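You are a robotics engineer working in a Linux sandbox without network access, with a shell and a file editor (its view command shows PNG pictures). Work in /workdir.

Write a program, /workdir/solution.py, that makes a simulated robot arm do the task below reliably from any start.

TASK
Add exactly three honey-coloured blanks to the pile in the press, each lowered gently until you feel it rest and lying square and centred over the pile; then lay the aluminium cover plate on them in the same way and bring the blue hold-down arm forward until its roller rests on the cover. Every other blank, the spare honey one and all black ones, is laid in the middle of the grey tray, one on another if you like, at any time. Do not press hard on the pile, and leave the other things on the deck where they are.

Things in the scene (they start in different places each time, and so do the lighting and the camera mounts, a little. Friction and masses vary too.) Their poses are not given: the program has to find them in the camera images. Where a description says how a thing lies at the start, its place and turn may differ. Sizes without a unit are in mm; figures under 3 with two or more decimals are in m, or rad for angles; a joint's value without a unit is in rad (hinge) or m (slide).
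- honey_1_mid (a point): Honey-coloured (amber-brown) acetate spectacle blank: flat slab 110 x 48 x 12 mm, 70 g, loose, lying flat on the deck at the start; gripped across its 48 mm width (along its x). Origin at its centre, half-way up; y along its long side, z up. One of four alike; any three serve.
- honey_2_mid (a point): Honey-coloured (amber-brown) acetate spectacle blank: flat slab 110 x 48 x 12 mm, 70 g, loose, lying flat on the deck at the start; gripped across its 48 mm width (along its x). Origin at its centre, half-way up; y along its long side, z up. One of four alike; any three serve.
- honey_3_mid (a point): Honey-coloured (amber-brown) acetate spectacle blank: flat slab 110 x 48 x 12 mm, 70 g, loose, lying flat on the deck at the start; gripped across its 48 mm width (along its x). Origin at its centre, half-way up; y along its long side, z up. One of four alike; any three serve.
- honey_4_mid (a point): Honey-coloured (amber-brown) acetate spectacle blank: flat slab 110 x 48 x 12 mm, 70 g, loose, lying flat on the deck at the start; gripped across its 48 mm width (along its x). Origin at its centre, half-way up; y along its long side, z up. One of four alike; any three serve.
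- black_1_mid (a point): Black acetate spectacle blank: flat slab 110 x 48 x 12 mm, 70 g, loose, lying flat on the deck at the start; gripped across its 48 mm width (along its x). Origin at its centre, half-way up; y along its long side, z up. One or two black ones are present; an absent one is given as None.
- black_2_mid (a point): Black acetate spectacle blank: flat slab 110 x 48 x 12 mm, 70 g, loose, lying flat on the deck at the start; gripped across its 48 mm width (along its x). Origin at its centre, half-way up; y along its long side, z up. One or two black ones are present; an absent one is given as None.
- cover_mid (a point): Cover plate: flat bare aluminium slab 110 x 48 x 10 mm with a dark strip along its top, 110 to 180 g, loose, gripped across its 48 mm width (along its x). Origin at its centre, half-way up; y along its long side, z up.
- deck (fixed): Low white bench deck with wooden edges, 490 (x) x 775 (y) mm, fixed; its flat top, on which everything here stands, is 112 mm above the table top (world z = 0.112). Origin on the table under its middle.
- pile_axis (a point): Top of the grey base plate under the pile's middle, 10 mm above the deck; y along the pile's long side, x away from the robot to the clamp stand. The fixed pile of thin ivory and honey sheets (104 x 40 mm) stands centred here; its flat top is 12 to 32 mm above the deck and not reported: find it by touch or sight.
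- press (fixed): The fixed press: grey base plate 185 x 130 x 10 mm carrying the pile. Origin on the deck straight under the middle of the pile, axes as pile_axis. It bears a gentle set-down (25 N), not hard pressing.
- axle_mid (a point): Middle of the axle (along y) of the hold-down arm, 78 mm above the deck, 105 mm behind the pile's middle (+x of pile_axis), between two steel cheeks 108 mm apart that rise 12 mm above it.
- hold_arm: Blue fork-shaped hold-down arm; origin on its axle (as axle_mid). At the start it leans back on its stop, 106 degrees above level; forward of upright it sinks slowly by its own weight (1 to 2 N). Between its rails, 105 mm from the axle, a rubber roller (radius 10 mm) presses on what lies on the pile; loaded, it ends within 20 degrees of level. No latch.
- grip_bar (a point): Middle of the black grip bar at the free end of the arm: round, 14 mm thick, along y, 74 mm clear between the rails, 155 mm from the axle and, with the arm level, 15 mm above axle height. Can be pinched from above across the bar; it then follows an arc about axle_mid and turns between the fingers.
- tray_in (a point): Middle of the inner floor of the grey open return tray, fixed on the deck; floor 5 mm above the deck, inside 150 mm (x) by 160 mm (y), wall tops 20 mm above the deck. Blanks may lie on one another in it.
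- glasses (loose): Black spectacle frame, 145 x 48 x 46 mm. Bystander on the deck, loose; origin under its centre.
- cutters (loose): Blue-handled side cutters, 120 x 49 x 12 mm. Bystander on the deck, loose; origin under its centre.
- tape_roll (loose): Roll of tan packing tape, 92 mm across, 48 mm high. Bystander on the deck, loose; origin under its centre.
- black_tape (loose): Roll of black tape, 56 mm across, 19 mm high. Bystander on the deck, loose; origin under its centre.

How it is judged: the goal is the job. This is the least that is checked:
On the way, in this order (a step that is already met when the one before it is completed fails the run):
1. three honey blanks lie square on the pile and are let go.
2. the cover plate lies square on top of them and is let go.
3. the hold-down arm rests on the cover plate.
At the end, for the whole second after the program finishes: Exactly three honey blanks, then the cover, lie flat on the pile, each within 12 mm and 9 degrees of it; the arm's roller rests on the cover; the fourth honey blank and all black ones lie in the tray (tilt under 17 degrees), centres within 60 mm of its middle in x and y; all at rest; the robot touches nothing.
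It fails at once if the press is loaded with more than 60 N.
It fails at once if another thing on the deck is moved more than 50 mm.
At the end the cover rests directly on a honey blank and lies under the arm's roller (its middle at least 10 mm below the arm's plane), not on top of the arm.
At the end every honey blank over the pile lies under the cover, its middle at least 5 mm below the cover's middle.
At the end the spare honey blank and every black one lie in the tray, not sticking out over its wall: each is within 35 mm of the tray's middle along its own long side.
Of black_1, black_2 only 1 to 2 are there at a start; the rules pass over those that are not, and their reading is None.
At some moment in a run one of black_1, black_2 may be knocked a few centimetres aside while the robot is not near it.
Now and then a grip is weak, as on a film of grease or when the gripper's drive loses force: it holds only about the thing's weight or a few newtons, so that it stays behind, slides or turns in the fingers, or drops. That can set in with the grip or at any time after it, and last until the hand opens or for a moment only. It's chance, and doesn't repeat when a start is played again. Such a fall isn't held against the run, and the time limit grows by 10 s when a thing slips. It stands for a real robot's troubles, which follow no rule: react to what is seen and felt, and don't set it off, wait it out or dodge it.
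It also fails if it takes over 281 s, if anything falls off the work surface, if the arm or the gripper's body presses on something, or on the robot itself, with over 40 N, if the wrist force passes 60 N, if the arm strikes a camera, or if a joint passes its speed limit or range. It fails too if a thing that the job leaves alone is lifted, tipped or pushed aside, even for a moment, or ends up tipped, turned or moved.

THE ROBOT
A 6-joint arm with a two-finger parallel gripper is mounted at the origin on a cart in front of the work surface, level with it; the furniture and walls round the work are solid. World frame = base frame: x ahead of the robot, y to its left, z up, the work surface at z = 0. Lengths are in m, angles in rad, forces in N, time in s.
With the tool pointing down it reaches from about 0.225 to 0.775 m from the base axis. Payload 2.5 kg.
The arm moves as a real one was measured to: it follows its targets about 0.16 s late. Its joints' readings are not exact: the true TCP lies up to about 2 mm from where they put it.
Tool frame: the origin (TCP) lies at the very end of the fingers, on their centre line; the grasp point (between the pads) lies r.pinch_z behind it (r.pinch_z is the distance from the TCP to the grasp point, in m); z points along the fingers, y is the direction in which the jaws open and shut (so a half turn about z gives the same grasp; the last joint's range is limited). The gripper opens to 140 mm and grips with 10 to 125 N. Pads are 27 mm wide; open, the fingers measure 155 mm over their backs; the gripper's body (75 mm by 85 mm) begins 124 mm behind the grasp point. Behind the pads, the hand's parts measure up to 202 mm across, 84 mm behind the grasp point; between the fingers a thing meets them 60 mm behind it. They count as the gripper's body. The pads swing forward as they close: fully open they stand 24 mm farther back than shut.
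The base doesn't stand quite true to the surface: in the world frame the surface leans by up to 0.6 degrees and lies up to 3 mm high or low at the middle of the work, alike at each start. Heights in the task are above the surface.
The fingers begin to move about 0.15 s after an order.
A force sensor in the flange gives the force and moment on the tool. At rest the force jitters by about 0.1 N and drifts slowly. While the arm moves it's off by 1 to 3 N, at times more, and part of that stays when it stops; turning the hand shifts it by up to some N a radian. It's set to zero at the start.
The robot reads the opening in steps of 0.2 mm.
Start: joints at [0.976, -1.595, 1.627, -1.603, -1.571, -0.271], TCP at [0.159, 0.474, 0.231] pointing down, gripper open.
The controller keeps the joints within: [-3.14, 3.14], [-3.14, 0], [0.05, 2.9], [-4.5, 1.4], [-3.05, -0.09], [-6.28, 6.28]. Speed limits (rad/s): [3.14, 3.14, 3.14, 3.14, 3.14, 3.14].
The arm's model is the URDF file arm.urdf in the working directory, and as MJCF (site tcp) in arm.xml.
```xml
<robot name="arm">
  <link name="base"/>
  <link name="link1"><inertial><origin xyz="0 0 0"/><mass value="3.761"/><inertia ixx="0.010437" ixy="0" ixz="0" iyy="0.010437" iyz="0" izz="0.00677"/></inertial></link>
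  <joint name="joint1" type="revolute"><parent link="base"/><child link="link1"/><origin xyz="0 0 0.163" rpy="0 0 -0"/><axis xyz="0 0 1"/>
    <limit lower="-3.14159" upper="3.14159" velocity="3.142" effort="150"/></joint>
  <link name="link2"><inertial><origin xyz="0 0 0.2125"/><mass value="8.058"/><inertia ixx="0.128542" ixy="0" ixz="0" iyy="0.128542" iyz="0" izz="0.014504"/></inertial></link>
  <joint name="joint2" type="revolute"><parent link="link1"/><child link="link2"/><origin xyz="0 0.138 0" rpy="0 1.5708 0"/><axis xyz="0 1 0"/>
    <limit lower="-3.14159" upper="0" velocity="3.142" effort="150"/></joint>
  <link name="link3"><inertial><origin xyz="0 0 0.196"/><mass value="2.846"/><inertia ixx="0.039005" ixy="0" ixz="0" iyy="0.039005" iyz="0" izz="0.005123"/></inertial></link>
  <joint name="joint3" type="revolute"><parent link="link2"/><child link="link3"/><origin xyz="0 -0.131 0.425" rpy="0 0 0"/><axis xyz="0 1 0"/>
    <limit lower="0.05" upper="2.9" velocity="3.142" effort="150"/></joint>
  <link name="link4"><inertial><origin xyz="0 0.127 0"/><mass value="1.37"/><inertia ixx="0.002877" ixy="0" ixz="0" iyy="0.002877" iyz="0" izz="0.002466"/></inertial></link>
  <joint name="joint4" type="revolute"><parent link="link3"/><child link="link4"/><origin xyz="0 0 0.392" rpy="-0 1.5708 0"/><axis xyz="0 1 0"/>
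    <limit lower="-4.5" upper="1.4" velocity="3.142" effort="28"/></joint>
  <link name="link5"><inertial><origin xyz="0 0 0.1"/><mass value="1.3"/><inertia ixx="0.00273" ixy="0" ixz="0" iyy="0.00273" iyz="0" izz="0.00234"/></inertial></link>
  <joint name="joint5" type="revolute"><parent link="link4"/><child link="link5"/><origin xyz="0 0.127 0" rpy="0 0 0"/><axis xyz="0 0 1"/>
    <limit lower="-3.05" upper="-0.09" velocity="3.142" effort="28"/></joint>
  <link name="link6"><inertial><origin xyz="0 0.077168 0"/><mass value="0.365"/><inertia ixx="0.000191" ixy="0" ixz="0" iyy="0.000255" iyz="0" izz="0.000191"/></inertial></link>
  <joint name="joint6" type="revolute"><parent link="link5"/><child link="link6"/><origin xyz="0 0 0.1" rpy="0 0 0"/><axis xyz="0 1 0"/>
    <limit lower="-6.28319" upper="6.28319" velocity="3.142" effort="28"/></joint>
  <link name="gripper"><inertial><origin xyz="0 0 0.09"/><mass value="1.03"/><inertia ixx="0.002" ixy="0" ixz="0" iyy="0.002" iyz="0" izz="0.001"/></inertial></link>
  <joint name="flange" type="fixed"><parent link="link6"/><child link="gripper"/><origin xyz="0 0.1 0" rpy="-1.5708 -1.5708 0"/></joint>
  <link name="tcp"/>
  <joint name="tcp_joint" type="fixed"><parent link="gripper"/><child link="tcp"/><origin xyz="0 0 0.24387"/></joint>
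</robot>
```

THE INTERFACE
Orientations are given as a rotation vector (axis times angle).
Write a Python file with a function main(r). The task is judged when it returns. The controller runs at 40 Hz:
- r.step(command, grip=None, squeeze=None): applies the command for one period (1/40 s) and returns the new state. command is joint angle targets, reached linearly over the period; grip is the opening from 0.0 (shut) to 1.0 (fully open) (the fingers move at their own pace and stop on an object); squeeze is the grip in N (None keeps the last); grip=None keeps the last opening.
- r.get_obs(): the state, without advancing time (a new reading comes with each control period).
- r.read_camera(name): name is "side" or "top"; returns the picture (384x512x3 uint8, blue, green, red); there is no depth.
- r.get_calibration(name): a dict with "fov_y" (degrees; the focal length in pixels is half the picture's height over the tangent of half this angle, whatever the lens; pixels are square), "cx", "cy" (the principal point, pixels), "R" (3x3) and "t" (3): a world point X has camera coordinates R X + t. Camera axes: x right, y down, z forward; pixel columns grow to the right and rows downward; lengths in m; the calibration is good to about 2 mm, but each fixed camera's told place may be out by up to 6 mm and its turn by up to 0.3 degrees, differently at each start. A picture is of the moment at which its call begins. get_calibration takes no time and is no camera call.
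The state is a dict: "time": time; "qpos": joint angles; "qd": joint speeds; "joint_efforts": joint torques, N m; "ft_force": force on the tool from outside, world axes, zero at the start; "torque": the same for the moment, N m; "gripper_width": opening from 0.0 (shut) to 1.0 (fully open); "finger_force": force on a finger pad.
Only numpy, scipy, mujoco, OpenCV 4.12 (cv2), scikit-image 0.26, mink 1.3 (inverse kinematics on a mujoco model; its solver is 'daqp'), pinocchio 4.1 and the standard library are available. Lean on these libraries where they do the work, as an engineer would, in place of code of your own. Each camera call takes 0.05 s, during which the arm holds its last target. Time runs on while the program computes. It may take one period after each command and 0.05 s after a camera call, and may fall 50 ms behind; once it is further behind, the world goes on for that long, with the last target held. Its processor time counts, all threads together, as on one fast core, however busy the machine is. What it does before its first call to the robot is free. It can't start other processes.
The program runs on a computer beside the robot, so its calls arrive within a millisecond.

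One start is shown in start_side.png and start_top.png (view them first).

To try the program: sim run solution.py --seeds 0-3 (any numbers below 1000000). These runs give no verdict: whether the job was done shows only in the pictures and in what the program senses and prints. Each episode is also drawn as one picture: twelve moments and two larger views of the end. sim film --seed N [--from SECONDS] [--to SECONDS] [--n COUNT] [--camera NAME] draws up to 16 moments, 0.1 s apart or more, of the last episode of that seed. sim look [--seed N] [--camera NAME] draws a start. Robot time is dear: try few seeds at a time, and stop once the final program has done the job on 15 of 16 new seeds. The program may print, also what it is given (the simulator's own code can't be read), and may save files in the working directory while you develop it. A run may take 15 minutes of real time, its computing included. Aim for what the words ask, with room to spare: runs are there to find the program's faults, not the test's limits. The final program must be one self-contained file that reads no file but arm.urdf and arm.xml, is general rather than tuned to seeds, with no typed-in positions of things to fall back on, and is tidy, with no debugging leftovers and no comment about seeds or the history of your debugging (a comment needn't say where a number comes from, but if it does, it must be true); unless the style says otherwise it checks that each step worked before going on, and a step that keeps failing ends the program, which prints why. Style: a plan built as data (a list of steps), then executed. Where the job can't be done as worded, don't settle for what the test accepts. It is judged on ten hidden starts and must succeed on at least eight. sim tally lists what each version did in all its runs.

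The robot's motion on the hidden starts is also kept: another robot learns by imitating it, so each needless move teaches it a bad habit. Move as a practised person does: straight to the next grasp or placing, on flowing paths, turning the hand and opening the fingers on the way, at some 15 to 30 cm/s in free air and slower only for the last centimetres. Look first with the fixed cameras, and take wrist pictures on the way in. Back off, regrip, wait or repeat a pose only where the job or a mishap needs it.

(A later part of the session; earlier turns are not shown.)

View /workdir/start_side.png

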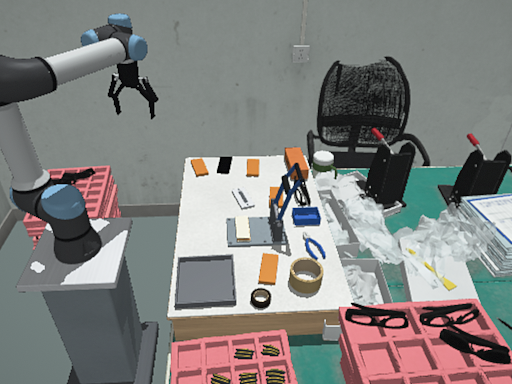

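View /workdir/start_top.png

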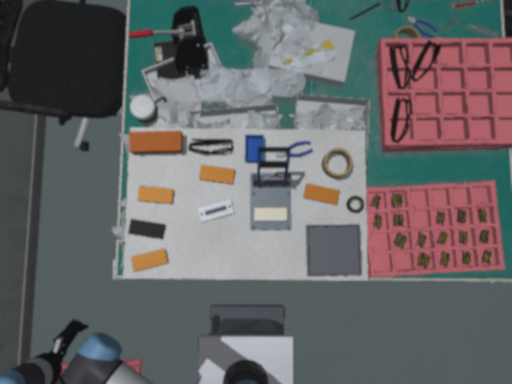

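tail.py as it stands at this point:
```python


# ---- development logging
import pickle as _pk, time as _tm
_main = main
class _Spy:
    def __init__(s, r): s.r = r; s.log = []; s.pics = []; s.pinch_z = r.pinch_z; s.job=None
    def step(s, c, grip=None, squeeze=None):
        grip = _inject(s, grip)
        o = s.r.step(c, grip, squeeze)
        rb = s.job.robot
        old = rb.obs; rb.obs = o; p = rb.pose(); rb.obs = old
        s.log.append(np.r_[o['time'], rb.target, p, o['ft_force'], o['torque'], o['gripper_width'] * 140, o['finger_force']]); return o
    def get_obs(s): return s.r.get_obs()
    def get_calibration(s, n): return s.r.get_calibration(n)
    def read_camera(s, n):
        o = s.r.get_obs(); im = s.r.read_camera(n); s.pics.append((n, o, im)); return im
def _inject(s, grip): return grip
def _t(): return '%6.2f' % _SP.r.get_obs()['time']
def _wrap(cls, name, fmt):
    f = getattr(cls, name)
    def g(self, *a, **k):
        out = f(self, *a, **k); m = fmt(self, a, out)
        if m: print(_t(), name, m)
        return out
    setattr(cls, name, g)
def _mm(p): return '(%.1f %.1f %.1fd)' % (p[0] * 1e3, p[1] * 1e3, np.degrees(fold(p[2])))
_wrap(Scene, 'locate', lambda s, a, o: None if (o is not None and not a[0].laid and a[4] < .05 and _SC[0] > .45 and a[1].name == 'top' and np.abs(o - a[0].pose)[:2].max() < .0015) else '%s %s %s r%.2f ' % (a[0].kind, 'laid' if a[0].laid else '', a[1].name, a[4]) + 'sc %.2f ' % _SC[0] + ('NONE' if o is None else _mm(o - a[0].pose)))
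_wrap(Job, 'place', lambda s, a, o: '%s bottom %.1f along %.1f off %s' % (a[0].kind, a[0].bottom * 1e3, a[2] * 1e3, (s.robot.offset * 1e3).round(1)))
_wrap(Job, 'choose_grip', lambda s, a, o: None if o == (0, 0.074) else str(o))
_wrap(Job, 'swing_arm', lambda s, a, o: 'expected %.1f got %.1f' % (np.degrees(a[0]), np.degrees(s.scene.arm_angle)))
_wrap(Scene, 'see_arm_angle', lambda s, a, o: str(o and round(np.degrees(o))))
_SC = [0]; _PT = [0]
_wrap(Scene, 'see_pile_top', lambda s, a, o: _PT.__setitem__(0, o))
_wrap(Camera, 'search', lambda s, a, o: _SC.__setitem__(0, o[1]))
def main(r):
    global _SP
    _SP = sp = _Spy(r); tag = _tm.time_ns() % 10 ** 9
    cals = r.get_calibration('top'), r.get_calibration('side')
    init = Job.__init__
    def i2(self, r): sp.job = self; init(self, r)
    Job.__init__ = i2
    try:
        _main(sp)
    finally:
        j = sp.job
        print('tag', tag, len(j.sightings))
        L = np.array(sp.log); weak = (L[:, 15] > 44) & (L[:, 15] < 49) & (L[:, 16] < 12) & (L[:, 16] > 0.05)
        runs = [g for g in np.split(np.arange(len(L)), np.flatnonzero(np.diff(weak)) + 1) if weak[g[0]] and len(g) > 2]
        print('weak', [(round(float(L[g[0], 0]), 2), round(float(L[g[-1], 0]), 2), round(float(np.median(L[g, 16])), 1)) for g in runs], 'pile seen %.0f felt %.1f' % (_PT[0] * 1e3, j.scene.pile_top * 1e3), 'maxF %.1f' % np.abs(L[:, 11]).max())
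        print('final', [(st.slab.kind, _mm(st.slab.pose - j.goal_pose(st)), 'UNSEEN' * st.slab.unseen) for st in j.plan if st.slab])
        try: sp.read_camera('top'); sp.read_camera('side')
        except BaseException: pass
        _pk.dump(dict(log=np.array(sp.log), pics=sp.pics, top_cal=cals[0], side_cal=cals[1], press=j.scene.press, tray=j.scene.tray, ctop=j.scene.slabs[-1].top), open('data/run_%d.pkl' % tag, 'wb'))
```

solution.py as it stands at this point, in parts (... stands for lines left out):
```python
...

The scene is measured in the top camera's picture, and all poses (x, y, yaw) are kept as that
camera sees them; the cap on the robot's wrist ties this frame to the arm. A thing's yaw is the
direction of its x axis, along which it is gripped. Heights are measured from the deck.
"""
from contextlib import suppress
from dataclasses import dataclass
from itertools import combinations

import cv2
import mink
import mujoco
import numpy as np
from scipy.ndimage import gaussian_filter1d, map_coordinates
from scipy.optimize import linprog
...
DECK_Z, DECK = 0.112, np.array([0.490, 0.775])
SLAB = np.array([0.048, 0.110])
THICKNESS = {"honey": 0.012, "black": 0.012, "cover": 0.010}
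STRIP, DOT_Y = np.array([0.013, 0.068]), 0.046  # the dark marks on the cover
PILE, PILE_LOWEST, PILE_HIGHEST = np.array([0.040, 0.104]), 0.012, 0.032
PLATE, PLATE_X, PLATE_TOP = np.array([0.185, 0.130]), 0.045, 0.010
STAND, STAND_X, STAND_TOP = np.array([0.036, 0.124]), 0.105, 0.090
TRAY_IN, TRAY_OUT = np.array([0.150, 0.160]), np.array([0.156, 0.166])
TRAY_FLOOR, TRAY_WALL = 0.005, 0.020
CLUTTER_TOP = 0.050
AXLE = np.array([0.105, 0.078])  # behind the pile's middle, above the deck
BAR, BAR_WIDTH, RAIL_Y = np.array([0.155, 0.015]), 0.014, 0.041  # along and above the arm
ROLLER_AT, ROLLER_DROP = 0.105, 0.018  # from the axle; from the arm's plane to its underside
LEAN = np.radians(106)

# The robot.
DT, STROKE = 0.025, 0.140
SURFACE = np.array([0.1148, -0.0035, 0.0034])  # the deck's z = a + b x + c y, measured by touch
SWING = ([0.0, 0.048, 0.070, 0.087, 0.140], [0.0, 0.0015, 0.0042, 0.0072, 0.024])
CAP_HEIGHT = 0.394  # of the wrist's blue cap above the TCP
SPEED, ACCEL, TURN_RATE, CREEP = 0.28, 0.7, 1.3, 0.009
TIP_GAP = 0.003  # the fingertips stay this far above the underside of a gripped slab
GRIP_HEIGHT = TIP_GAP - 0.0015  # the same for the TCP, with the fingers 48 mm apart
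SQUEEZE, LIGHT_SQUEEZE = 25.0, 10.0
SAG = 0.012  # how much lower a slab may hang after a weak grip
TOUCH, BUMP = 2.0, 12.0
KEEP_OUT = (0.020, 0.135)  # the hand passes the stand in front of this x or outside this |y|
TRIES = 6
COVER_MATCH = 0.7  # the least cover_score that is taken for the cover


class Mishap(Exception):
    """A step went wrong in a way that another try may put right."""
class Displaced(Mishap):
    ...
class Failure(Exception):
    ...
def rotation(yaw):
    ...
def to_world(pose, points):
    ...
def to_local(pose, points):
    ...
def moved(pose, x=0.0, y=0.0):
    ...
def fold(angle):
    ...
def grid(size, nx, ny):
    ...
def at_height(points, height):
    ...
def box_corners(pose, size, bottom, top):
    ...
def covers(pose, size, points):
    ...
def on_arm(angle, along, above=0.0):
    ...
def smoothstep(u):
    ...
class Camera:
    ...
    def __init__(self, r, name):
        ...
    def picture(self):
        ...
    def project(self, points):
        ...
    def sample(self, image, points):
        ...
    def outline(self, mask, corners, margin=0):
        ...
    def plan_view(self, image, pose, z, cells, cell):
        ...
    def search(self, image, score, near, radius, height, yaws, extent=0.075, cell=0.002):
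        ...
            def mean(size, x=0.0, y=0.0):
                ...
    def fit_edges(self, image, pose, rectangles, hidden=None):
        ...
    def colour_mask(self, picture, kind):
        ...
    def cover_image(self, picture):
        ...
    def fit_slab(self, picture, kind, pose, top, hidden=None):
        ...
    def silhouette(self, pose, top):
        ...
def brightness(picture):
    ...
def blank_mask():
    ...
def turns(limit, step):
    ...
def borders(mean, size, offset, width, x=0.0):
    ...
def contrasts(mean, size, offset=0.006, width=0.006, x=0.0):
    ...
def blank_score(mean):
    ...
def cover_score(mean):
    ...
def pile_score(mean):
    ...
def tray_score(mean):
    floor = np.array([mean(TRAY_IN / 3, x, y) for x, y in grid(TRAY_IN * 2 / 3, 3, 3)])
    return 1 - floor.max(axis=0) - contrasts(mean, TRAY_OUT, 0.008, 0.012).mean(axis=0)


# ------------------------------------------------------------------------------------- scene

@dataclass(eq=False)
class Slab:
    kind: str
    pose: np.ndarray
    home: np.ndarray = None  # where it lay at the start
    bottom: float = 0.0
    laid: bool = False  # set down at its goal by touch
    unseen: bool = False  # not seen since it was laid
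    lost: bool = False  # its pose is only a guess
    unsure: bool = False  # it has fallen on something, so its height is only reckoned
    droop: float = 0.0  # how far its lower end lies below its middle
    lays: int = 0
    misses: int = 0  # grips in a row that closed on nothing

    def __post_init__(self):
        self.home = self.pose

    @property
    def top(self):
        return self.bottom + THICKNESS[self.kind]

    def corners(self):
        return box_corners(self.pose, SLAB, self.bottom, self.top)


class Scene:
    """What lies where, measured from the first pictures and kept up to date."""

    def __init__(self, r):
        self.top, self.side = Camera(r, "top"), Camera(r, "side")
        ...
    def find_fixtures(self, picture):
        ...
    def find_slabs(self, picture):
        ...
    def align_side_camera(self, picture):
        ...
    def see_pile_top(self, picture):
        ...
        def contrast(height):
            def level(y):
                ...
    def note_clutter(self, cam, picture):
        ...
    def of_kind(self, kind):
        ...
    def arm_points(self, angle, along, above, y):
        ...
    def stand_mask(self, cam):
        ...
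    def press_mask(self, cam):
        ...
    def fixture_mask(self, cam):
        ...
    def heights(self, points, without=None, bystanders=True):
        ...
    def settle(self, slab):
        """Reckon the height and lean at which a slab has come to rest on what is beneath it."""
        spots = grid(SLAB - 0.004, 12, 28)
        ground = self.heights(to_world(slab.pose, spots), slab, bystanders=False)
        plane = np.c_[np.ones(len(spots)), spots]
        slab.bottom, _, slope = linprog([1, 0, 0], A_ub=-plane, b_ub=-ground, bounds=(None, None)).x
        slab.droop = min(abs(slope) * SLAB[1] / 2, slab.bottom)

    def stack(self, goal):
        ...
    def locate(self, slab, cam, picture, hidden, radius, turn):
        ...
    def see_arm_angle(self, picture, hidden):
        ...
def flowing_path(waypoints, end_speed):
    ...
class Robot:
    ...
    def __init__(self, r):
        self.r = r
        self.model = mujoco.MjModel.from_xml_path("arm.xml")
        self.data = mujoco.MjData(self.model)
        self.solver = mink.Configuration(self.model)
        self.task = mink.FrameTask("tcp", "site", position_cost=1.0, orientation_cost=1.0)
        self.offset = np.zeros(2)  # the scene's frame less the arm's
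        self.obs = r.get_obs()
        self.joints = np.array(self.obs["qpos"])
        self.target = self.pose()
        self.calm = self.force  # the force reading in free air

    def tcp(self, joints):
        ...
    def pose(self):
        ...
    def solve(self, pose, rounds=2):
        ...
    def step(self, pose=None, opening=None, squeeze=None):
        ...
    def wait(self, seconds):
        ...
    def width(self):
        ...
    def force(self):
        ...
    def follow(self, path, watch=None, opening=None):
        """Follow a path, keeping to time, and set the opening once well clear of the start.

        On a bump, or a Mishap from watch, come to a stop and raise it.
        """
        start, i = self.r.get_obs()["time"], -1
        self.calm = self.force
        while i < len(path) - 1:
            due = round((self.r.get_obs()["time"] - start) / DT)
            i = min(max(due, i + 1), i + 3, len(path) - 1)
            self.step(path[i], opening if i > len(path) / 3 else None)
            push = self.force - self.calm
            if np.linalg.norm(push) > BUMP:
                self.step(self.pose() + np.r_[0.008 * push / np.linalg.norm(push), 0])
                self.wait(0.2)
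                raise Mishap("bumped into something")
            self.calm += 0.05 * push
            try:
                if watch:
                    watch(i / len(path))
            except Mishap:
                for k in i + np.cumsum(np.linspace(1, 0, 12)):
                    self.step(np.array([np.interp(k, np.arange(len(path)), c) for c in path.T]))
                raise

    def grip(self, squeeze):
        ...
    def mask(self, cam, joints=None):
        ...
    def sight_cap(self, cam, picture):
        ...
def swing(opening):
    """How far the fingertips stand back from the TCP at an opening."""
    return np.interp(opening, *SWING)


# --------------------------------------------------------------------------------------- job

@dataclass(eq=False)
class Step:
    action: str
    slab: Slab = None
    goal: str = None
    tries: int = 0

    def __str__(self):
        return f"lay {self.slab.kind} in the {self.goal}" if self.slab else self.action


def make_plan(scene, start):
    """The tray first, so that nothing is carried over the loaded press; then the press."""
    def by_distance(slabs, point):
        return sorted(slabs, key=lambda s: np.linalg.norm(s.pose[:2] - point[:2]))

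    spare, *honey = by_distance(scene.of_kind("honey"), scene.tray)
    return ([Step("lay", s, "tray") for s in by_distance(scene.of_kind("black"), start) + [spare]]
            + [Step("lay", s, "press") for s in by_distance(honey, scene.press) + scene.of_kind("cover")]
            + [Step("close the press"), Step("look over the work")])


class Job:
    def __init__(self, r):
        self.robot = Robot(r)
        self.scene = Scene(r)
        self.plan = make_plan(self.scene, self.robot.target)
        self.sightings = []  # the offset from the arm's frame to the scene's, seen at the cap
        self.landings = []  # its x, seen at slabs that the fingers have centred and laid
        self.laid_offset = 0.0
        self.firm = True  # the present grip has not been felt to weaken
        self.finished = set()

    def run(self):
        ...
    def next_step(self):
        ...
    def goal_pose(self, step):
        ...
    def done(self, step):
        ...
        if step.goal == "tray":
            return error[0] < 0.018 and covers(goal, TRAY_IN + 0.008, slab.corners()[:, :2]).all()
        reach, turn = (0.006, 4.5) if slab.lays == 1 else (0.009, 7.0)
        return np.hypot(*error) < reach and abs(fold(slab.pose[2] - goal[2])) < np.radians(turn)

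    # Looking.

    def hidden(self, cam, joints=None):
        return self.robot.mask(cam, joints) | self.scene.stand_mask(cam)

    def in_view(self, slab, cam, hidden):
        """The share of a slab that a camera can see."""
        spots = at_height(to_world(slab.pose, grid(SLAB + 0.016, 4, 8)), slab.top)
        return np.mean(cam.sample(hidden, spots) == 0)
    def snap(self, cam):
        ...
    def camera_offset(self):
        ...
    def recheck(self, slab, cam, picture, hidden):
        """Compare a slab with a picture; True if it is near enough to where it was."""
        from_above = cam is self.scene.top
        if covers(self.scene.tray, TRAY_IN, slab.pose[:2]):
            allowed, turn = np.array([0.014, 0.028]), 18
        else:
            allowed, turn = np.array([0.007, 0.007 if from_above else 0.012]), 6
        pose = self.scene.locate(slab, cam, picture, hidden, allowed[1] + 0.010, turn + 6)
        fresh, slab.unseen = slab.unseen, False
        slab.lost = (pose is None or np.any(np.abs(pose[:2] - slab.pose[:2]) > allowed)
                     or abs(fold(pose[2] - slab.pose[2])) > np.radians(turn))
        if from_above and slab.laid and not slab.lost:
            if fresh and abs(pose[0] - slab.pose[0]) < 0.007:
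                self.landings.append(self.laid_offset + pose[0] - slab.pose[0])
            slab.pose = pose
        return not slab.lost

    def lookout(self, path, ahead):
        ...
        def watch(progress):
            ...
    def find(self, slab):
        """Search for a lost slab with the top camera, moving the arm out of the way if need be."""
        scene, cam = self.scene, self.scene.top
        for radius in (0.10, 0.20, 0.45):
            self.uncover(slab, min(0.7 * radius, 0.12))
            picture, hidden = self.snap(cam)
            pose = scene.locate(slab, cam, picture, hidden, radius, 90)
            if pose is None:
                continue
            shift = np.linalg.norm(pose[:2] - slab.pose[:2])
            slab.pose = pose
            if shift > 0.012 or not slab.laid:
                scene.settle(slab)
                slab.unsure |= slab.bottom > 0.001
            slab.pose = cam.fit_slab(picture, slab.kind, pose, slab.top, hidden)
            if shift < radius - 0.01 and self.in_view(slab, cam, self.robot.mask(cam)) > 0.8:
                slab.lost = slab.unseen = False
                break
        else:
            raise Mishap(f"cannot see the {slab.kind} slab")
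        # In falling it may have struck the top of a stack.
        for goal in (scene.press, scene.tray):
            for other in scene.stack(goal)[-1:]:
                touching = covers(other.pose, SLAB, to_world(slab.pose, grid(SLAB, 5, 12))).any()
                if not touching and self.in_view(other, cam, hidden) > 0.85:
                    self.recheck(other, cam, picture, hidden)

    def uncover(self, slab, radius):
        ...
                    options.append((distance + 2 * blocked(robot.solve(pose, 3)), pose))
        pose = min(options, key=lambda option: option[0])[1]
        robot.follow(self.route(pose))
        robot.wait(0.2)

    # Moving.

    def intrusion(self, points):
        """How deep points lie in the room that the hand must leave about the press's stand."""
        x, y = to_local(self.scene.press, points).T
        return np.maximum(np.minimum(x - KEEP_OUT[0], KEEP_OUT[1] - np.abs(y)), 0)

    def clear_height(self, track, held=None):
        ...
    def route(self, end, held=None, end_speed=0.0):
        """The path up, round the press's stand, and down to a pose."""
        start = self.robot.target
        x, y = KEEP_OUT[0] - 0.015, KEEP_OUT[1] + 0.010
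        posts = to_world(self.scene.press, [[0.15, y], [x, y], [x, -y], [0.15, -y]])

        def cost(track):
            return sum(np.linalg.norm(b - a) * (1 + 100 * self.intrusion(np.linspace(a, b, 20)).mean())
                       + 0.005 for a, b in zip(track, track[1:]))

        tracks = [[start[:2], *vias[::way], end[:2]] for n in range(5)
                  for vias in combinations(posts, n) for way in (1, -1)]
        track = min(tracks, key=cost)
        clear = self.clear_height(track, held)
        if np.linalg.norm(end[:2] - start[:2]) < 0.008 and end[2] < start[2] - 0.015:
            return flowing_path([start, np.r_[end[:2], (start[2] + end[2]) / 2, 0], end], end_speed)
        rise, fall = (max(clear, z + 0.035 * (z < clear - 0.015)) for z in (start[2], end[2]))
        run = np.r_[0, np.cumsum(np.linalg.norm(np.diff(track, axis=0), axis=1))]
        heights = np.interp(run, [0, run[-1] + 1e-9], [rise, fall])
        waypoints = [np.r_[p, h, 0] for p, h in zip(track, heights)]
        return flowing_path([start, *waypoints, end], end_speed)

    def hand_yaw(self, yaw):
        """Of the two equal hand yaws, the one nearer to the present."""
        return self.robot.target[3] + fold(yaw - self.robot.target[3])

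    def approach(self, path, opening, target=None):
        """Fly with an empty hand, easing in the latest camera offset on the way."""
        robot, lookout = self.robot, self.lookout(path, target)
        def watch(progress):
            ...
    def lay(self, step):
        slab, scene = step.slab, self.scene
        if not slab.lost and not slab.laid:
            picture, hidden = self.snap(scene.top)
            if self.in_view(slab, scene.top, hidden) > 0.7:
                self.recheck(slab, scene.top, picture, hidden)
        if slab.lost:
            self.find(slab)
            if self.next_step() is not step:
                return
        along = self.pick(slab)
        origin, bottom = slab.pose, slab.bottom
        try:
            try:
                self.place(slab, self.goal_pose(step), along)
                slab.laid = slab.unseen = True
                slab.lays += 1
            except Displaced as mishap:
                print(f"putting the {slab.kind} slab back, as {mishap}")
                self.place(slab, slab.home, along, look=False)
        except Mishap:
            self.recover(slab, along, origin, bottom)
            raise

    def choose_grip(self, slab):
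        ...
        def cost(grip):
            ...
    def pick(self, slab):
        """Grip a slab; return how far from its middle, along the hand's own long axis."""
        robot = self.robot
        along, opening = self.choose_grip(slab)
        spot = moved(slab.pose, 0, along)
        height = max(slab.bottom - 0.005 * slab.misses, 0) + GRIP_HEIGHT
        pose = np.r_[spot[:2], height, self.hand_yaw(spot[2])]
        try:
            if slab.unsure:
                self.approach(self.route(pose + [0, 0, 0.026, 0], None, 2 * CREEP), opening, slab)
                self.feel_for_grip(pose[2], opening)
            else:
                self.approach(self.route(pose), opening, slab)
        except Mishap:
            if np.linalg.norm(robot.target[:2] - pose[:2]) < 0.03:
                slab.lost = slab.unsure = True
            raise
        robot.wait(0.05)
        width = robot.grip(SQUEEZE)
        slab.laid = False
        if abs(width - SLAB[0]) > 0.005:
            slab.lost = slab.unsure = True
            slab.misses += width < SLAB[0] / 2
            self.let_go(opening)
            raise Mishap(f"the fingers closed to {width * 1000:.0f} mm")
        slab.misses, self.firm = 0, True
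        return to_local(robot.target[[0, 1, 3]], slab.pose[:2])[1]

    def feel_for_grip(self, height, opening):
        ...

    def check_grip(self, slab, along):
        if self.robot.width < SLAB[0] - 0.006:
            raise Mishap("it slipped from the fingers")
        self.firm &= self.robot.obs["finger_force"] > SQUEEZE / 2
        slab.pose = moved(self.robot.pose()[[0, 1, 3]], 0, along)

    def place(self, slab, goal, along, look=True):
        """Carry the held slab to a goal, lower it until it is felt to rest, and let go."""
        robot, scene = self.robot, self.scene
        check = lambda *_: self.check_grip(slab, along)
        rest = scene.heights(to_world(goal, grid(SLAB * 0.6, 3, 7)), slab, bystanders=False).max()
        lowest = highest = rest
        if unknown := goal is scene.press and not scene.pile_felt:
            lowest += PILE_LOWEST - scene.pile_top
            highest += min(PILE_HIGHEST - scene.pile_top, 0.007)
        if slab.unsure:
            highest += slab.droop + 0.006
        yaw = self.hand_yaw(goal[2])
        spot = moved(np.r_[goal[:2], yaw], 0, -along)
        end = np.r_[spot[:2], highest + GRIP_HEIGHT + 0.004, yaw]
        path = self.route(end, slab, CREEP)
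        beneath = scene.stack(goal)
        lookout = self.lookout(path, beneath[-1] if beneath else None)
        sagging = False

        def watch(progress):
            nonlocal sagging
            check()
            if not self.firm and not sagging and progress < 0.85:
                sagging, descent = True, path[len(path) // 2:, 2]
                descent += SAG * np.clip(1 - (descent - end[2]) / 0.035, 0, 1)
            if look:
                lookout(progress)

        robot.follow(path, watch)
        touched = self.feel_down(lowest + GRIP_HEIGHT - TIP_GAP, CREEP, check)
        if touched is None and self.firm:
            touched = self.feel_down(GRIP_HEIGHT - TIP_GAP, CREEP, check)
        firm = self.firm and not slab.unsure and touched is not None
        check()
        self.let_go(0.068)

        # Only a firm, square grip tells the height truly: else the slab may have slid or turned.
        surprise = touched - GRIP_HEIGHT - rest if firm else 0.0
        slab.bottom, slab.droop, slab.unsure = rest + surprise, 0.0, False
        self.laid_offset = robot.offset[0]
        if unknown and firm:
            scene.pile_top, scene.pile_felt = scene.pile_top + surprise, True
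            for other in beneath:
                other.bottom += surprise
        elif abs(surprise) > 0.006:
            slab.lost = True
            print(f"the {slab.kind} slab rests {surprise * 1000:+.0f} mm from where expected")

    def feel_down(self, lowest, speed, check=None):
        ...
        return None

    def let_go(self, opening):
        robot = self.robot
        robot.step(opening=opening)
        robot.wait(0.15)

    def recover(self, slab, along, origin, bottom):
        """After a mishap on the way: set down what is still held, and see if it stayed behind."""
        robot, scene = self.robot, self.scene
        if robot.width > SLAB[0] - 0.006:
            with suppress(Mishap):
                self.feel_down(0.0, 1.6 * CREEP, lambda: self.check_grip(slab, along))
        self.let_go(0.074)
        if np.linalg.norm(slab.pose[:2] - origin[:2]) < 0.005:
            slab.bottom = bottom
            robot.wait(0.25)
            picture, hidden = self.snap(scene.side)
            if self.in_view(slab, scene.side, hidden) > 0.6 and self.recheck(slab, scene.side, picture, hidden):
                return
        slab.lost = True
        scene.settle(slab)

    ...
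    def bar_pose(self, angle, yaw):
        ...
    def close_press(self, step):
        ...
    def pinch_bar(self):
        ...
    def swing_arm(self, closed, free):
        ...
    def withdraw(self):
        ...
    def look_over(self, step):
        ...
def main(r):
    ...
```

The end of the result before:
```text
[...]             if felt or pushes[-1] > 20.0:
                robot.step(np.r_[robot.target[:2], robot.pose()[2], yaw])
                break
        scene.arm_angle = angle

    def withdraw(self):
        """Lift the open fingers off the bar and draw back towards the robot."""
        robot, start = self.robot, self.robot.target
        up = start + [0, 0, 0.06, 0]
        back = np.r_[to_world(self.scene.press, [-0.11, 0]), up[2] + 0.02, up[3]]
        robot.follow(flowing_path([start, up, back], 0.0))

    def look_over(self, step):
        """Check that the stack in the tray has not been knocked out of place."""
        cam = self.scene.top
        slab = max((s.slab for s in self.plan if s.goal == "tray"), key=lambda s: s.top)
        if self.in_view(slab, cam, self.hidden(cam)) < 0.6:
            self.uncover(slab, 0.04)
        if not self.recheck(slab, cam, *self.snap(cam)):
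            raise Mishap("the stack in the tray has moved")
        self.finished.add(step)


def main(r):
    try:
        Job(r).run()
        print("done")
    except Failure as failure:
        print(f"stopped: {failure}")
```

```bash
cd /workdir; python3 - <<'E'
s=open('solution.py').read()
def rep(a,b):
    global s
    assert s.count(a)==1,(s.count(a),a); s=s.replace(a,b)
def between(a,b,new):
    global s
    i=s.index(a); j=s.index(b,i); s=s[:i]+new+s[j:]
rep("SWING = ([0.0, 0.048, 0.070, 0.087, 0.140], [0.0, 0.0015, 0.0042, 0.0072, 0.024])",
    "SWING = ([0.0, 0.048, 0.070, 0.087, 0.110, 0.140], [0.0, 0.0015, 0.0042, 0.0072, 0.013, 0.024])")
rep("GRIP_HEIGHT = TIP_GAP - 0.0015  # the same for the TCP, with the fingers 48 mm apart\n","")
rep("KEEP_OUT = (0.020, 0.135)  # the hand passes the stand in front of this x or outside this |y|",
    "# The hand passes the press's stand in front of this x or outside this |y|.\nKEEP_OUT, KEEP_OUT_TURNED = (0.020, 0.135), (0.005, 0.175)")
rep('''        slab.bottom, _, slope = linprog([1, 0, 0], A_ub=-plane, b_ub=-ground, bounds=(None, None)).x
        slab.droop = min(abs(slope) * SLAB[1] / 2, slab.bottom)
''','''        slab.bottom, *slope = linprog([1, 0, 0], A_ub=-plane, b_ub=-ground, bounds=(None, None)).x
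        slab.droop = min(np.abs(slope) @ SLAB / 2, slab.bottom)
''')
rep("how far its lower end lies","how far its lowest corner lies")
rep('''            if np.linalg.norm(push) > BUMP:
                self.step(self.pose() + np.r_[0.008 * push / np.linalg.norm(push), 0])
''','''            if np.linalg.norm(push) > max(BUMP, pressed + BUMP / 2):
                here = self.pose()
                back = (here - self.target)[:3]
                self.step(here + np.r_[0.006 * back / (np.linalg.norm(back) + 0.001), 0])
''')
rep('''        self.calm = self.force
        while i''','''        pressed = np.linalg.norm(self.force - self.calm)
        while i''')
rep("            self.calm += 0.05 * push","            self.calm += 0.08 * np.clip(push, -1.5, 1.5)")
rep('''@dataclass(eq=False)
class Step:''','''@dataclass
class Grip:
    """A way to hold a slab: across its width or, where it is hemmed in, by its ends."""
    by_ends: bool
    aside: float  # the slab's middle from the hand's, along the pads
    opening: float  # of the fingers before they close
    firm: bool = True  # it has not been felt to weaken

    @property
    def span(self):
        return SLAB[1] if self.by_ends else SLAB[0]

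    @property
    def height(self):
        """Of the TCP above the slab's underside."""
        return TIP_GAP - swing(self.span)

    @property
    def turn(self):
        return np.array([0, 0, np.pi / 2 * self.by_ends])


@dataclass(eq=False)
class Step:''')
rep("        self.firm = True  # the present grip has not been felt to weaken\n","")
rep("        self.laid_offset = 0.0\n","        self.laid_offset = None  # its x as used for the last such slab\n")
rep("if fresh and abs(pose[0]","if fresh and self.laid_offset is not None and abs(pose[0]")
rep('''    def hidden(self, cam, joints=None):
        return self.robot.mask(cam, joints) |''','''    def hidden(self, cam):
        return self.robot.mask(cam) |''')
rep('''        for radius in (0.10, 0.20, 0.45):
            self.uncover(slab, min(0.7 * radius, 0.12))''','''        for radius, shown in ((0.15, 0.07), (0.22, 0.12), (0.45, 0.16)):
            self.uncover(slab, shown)''')
rep("def intrusion(self, points):","def intrusion(self, points, keep_out=KEEP_OUT):")
rep("np.minimum(x - KEEP_OUT[0], KEEP_OUT[1] - np.abs(y))","np.minimum(x - keep_out[0], keep_out[1] - np.abs(y))")
between('''        start = self.robot.target
        x, y = KEEP_OUT''','''        tracks = ''','''        start, press = self.robot.target, self.scene.press
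        turned = max(abs(fold(p[3] - press[2])) for p in (start, end)) > np.radians(40)
        keep_out = KEEP_OUT_TURNED if turned else KEEP_OUT
        x, y = keep_out[0] - 0.015, keep_out[1] + 0.010
        posts = to_world(press, [[0.15, y], [x, y], [x, -y], [0.15, -y]])

        def cost(track):
            return sum(np.linalg.norm(b - a) * (1 + 100 * self.intrusion(np.linspace(a, b, 20), keep_out).mean())
                       + 0.005 for a, b in zip(track, track[1:]))

''')
rep('''        clear = self.clear_height(track, held)
        if np''','''        clear = self.clear_height(track, held)
        if covers(moved(press, 0.14), (0.17, 0.14), start[:2]) and start[2] > 0.15:
            clear = on_arm(LEAN, *BAR)[1] + 0.04  # the hand is over the raised hold-down arm
        if np''')
rep('''    def hand_yaw(self, yaw):
''','''    def hand_pose(self, pose, grip):
        """The hand's (x, y, yaw) when it holds a slab that has a pose."""
        return moved(np.r_[pose[:2], self.hand_yaw((pose + grip.turn)[2])], 0, -grip.aside)

    def hand_yaw(self, yaw):
''')
between('''        along = self.pick(slab)''','''        path = self.route(end, slab, CREEP)''','''        grip = self.choose_grip(slab)
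        self.pick(slab, grip)
        origin, bottom = slab.pose, slab.bottom
        try:
            try:
                self.place(slab, grip, self.goal_pose(step))
                slab.laid = slab.unseen = True
                slab.lays += 1
            except Displaced as mishap:
                print(f"putting the {slab.kind} slab back, as {mishap}")
                self.place(slab, grip, slab.home, look=False)
        except Mishap:
            self.recover(slab, grip, origin, bottom)
            raise

    def choose_grip(self, slab):
        """The grip that best keeps the fingers clear of the slab's neighbours."""
        def cost(grip):
            hand = self.hand_pose(slab.pose, grip)
            total = 2.0 * grip.by_ends + 20 * abs(grip.aside) - 10 * (grip.opening - grip.span)
            for margin, weight in ((0.001, 10), (0.005, 1)):
                inner, outer = grip.span / 2 + 0.002, grip.opening / 2 + 0.008 + margin
                sweep = grid(np.array([outer - inner, 0.027 + 2 * margin]), 10, 8) + [(inner + outer) / 2, 0]
                ground = self.scene.heights(to_world(hand, np.vstack([sweep, -sweep])), slab)
                total += weight * np.sqrt(np.mean(ground > slab.bottom + TIP_GAP))
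            knuckles = to_world(hand, grid(np.array([grip.opening + 0.08, 0.09]), 9, 5))
            return total + 20 * np.mean(covers(moved(self.scene.press, 0.135), (0.09, 0.11), knuckles))

        across = [Grip(False, aside, opening) for opening in (0.074, 0.066, 0.058)
                  for aside in (0, 0.008, -0.008, 0.016, -0.016, 0.026, -0.026)]
        ends = [Grip(True, aside, opening) for opening in (0.128, 0.120) for aside in (0, 0.008, -0.008)]
        return min(across + ends, key=cost)

    def pick(self, slab, grip):
        robot = self.robot
        x, y, yaw = self.hand_pose(slab.pose, grip)
        pose = np.array([x, y, max(slab.bottom - 0.005 * slab.misses, 0) + grip.height, yaw])
        try:
            if slab.unsure:
                self.approach(self.route(pose + [0, 0, 0.024, 0], None, 2 * CREEP), grip.opening, slab)
                self.feel_for_grip(pose[2], grip)
            else:
                self.approach(self.route(pose), grip.opening, slab)
        except Mishap:
            if np.linalg.norm(robot.target[:2] - pose[:2]) < 0.03:
                slab.lost = slab.unsure = True
            raise
        robot.wait(0.05)
        width = robot.grip(LIGHT_SQUEEZE if slab.unsure else SQUEEZE)
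        slab.laid = False
        snagged = np.linalg.norm((robot.force - robot.calm)[:2]) > BUMP
        if snagged or abs(width - grip.span) > 0.004:
            slab.lost = slab.unsure = True
            slab.misses += width < grip.span / 2
            self.let_go(grip.opening)
            raise Mishap("a finger is caught" if snagged else f"the fingers closed to {width * 1000:.0f} mm")
        slab.misses = 0
        if slab.unsure:
            robot.step(squeeze=SQUEEZE)
            robot.wait(0.25)

    def feel_for_grip(self, height, grip):
        """Lower the open fingers to a height; if they touch, leave them room to swing shut."""
        robot = self.robot
        touched = self.feel_down(height, 1.6 * CREEP)
        if touched is not None:
            if touched > height + 0.008:
                raise Mishap("a finger came down on something")
            robot.step(np.r_[robot.target[:2], touched + swing(grip.opening) - swing(grip.span), robot.target[3]])

    def check_grip(self, slab, grip):
        """Raise a Mishap if the slab is gone; else keep its pose up with the hand's."""
        robot = self.robot
        if robot.width < grip.span - 0.006:
            raise Mishap("it slipped from the fingers")
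        grip.firm &= robot.obs["finger_force"] > SQUEEZE / 2
        slab.pose = moved(robot.pose()[[0, 1, 3]], 0, grip.aside) - grip.turn

    def place(self, slab, grip, goal, look=True):
        """Carry the held slab to a goal, lower it until it is felt to rest, and let go."""
        robot, scene = self.robot, self.scene
        check = partial(self.check_grip, slab, grip)
        rest = scene.heights(to_world(goal, grid(SLAB * 0.6, 3, 7)), slab, bystanders=False).max()
        lowest = highest = rest
        if unknown := goal is scene.press and not scene.pile_felt:
            lowest += PILE_LOWEST - scene.pile_top
            highest += min(PILE_HIGHEST - scene.pile_top, 0.007)
        if slab.unsure:
            highest += slab.droop + 0.006
        x, y, yaw = self.hand_pose(goal, grip)
        end = np.array([x, y, highest + grip.height + 0.004, yaw])
''')
s=s.replace("self.firm","grip.firm").replace("GRIP_HEIGHT","grip.height")
rep("        self.let_go(0.068)\n\n        # Only","        self.let_go(min(grip.opening, grip.span + 0.020))\n\n        # Only")
rep("self.laid_offset = robot.offset[0]","self.laid_offset = None if grip.by_ends else robot.offset[0]")
rep("def recover(self, slab, along, origin","def recover(self, slab, grip, origin")
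rep("        if robot.width > SLAB[0] - 0.006:\n            with","        if robot.width > grip.span - 0.006:\n            with")
rep("self.feel_down(0.0, 1.6 * CREEP, lambda: self.check_grip(slab, along))","self.feel_down(grip.height - TIP_GAP, 1.6 * CREEP, partial(self.check_grip, slab, grip))")
rep("self.let_go(0.074)","self.let_go(grip.opening)")
rep("from itertools","from functools import partial\nfrom itertools")
open('solution.py','w').write(s)
s=open('tail.py').read()
rep("along %.1f off %s' % (a[0].kind, a[0].bottom * 1e3, a[2] * 1e3,","%s off %s' % (a[0].kind, a[0].bottom * 1e3, '' if a[1].firm else 'WEAK',")
rep("None if o == (0, 0.074) else","None if o == Grip(False, 0, 0.074) else")
open('tail.py','w').write(s)
E
sed -i 's/slab, goal, along, look/slab, grip, goal, look/g' inj.py
grep -n "along" solution.py | grep -v '#\|"""' 
mk(){ cat solution.py tail.py > $1; sed "s/DROPLIST/$2/" inj.py >> $1; }
mk i2.py "[('honey','tray',0.09,0),('honey','press',0.07,1),('cover','press',0.09,0)]"
sim run i2.py --seeds 10
```

```text
5:direction of its x axis, along which it is gripped. Heights are measured from the deck.
107:def on_arm(angle, along, above=0.0):
110:    return AXLE[0] - along * c + above * s, AXLE[1] + along * s + above * c
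436:    def arm_points(self, angle, along, above, y):
437:        x, height = on_arm(angle, along, above)
443:        along, above, y = (a.ravel() for a in np.meshgrid([0, 0.165], [-0.018, 0.022], [-0.048, 0.048]))
445:        return cam.outline(mask, self.arm_points(self.arm_angle, along, above, y), 1)
510:        along, y = (a.ravel() for a in np.meshgrid(np.linspace(0.03, 0.14, 23), [-RAIL_Y, RAIL_Y]))
512:        scores = [self.side.sample(mask, self.arm_points(a, along, 0.0, y)).mean() for a in angles]
seed 10: ran (66.95 s, 1.0 s of it while the program computed)
  peaks (forces smoothed over 0.04 s; joint_speed as a share of its limit): {'wrist_N': 9.8, 'joint_speed': 0.63}
  printed:
      7.09 place black bottom 5.3  off [-2.3  0.2]
      8.12 locate black laid side r0.04 sc 0.36 (2.6 -4.4 0.6d)
      9.72 INJECT DROP [ 0.581 -0.235  0.054  0.07 ]
      9.97 locate black laid side r0.04 sc 0.41 (2.5 -4.3 0.7d)
    10.5 s, lay honey in the tray: it slipped from the fingers
     11.69 locate honey  top r0.15 sc 0.99 (-10.0 1.1 -0.9d)
     11.69 choose_grip Grip(by_ends=True, aside=0, opening=0.12, firm=True)
     18.42 place honey bottom 17.3  off [-2.5  2.7]
     19.64 locate honey laid top r0.04 sc 0.99 (0.4 1.7 0.3d)
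     24.24 place honey bottom 21.0  off [-2.5  2.7]
     25.22 locate honey laid top r0.02 sc 0.93 (2.5 0.6 1.2d)
     27.87 INJECT DROP [ 0.5    0.067  0.07  -0.04 ]
    28.6 s, lay honey in the press: it slipped from the fingers
     29.92 locate honey  top r0.15 sc 0.91 (1.7 76.5 1.2d)
     29.92 locate honey laid top r0.02 sc 0.97 (-0.1 -0.7 0.3d)
     36.57 place honey bottom 33.0  off [-0.   1.7]
     37.57 locate honey laid top r0.02 sc 0.50 (0.2 -0.1 0.1d)
     42.22 place honey bottom 45.0  off [-0.   1.3]
     43.22 locate honey laid top r0.02 sc 0.49 (0.0 -0.1 0.4d)
     46.14 INJECT DROP [0.463 0.091 0.093 0.021]
    46.9 s, lay cover in the press: it slipped from the fingers
     48.09 locate cover  top r0.15 sc 0.78 (-54.1 49.6 -2.4d)
     48.09 locate honey laid top r0.02 sc 0.53 (4.0 -17.1 8.4d)
     49.33 locate honey laid top r0.15 sc 0.71 (8.2 -48.6 25.1d)
     49.33 locate honey laid top r0.04 sc 0.99 (0.0 -0.5 0.0d)
     49.33 choose_grip Grip(by_ends=False, aside=0, opening=0.066, firm=True)
     55.48 place honey bottom 45.0  off [-0.   1.3]
     56.45 locate honey laid side r0.02 sc 0.52 (-1.4 -2.3 1.0d)
     59.55 place cover bottom 56.7  off [-0.   1.3]
     60.70 locate cover laid side r0.02 sc 0.88 (-0.4 -1.8 0.9d)
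     64.38 swing_arm expected 3.7 got 3.5
     65.50 see_arm_angle 4
     65.55 locate honey laid top r0.04 sc 0.99 (5.3 10.2 0.0d)
    done
    tag 487827643 16
    weak [(33.37, 33.44, 10.7)] pile seen 17 felt 21.0 maxF 16.3
    final [('black', '(0.1 -0.1 0.0d)', ''), ('honey', '(6.0 11.2 0.4d)', ''), ('honey', '(2.6 -0.1 1.5d)', ''), ('honey', '(0.3 -0.2 0.1d)', ''), ('honey', '(0.2 -0.1 0.0d)', ''), ('cover', '(0.1 -0.1 0.0d)', '')]
seed 10 drawn, picture: /workdir/pics/film_28_10.png
1 run
```

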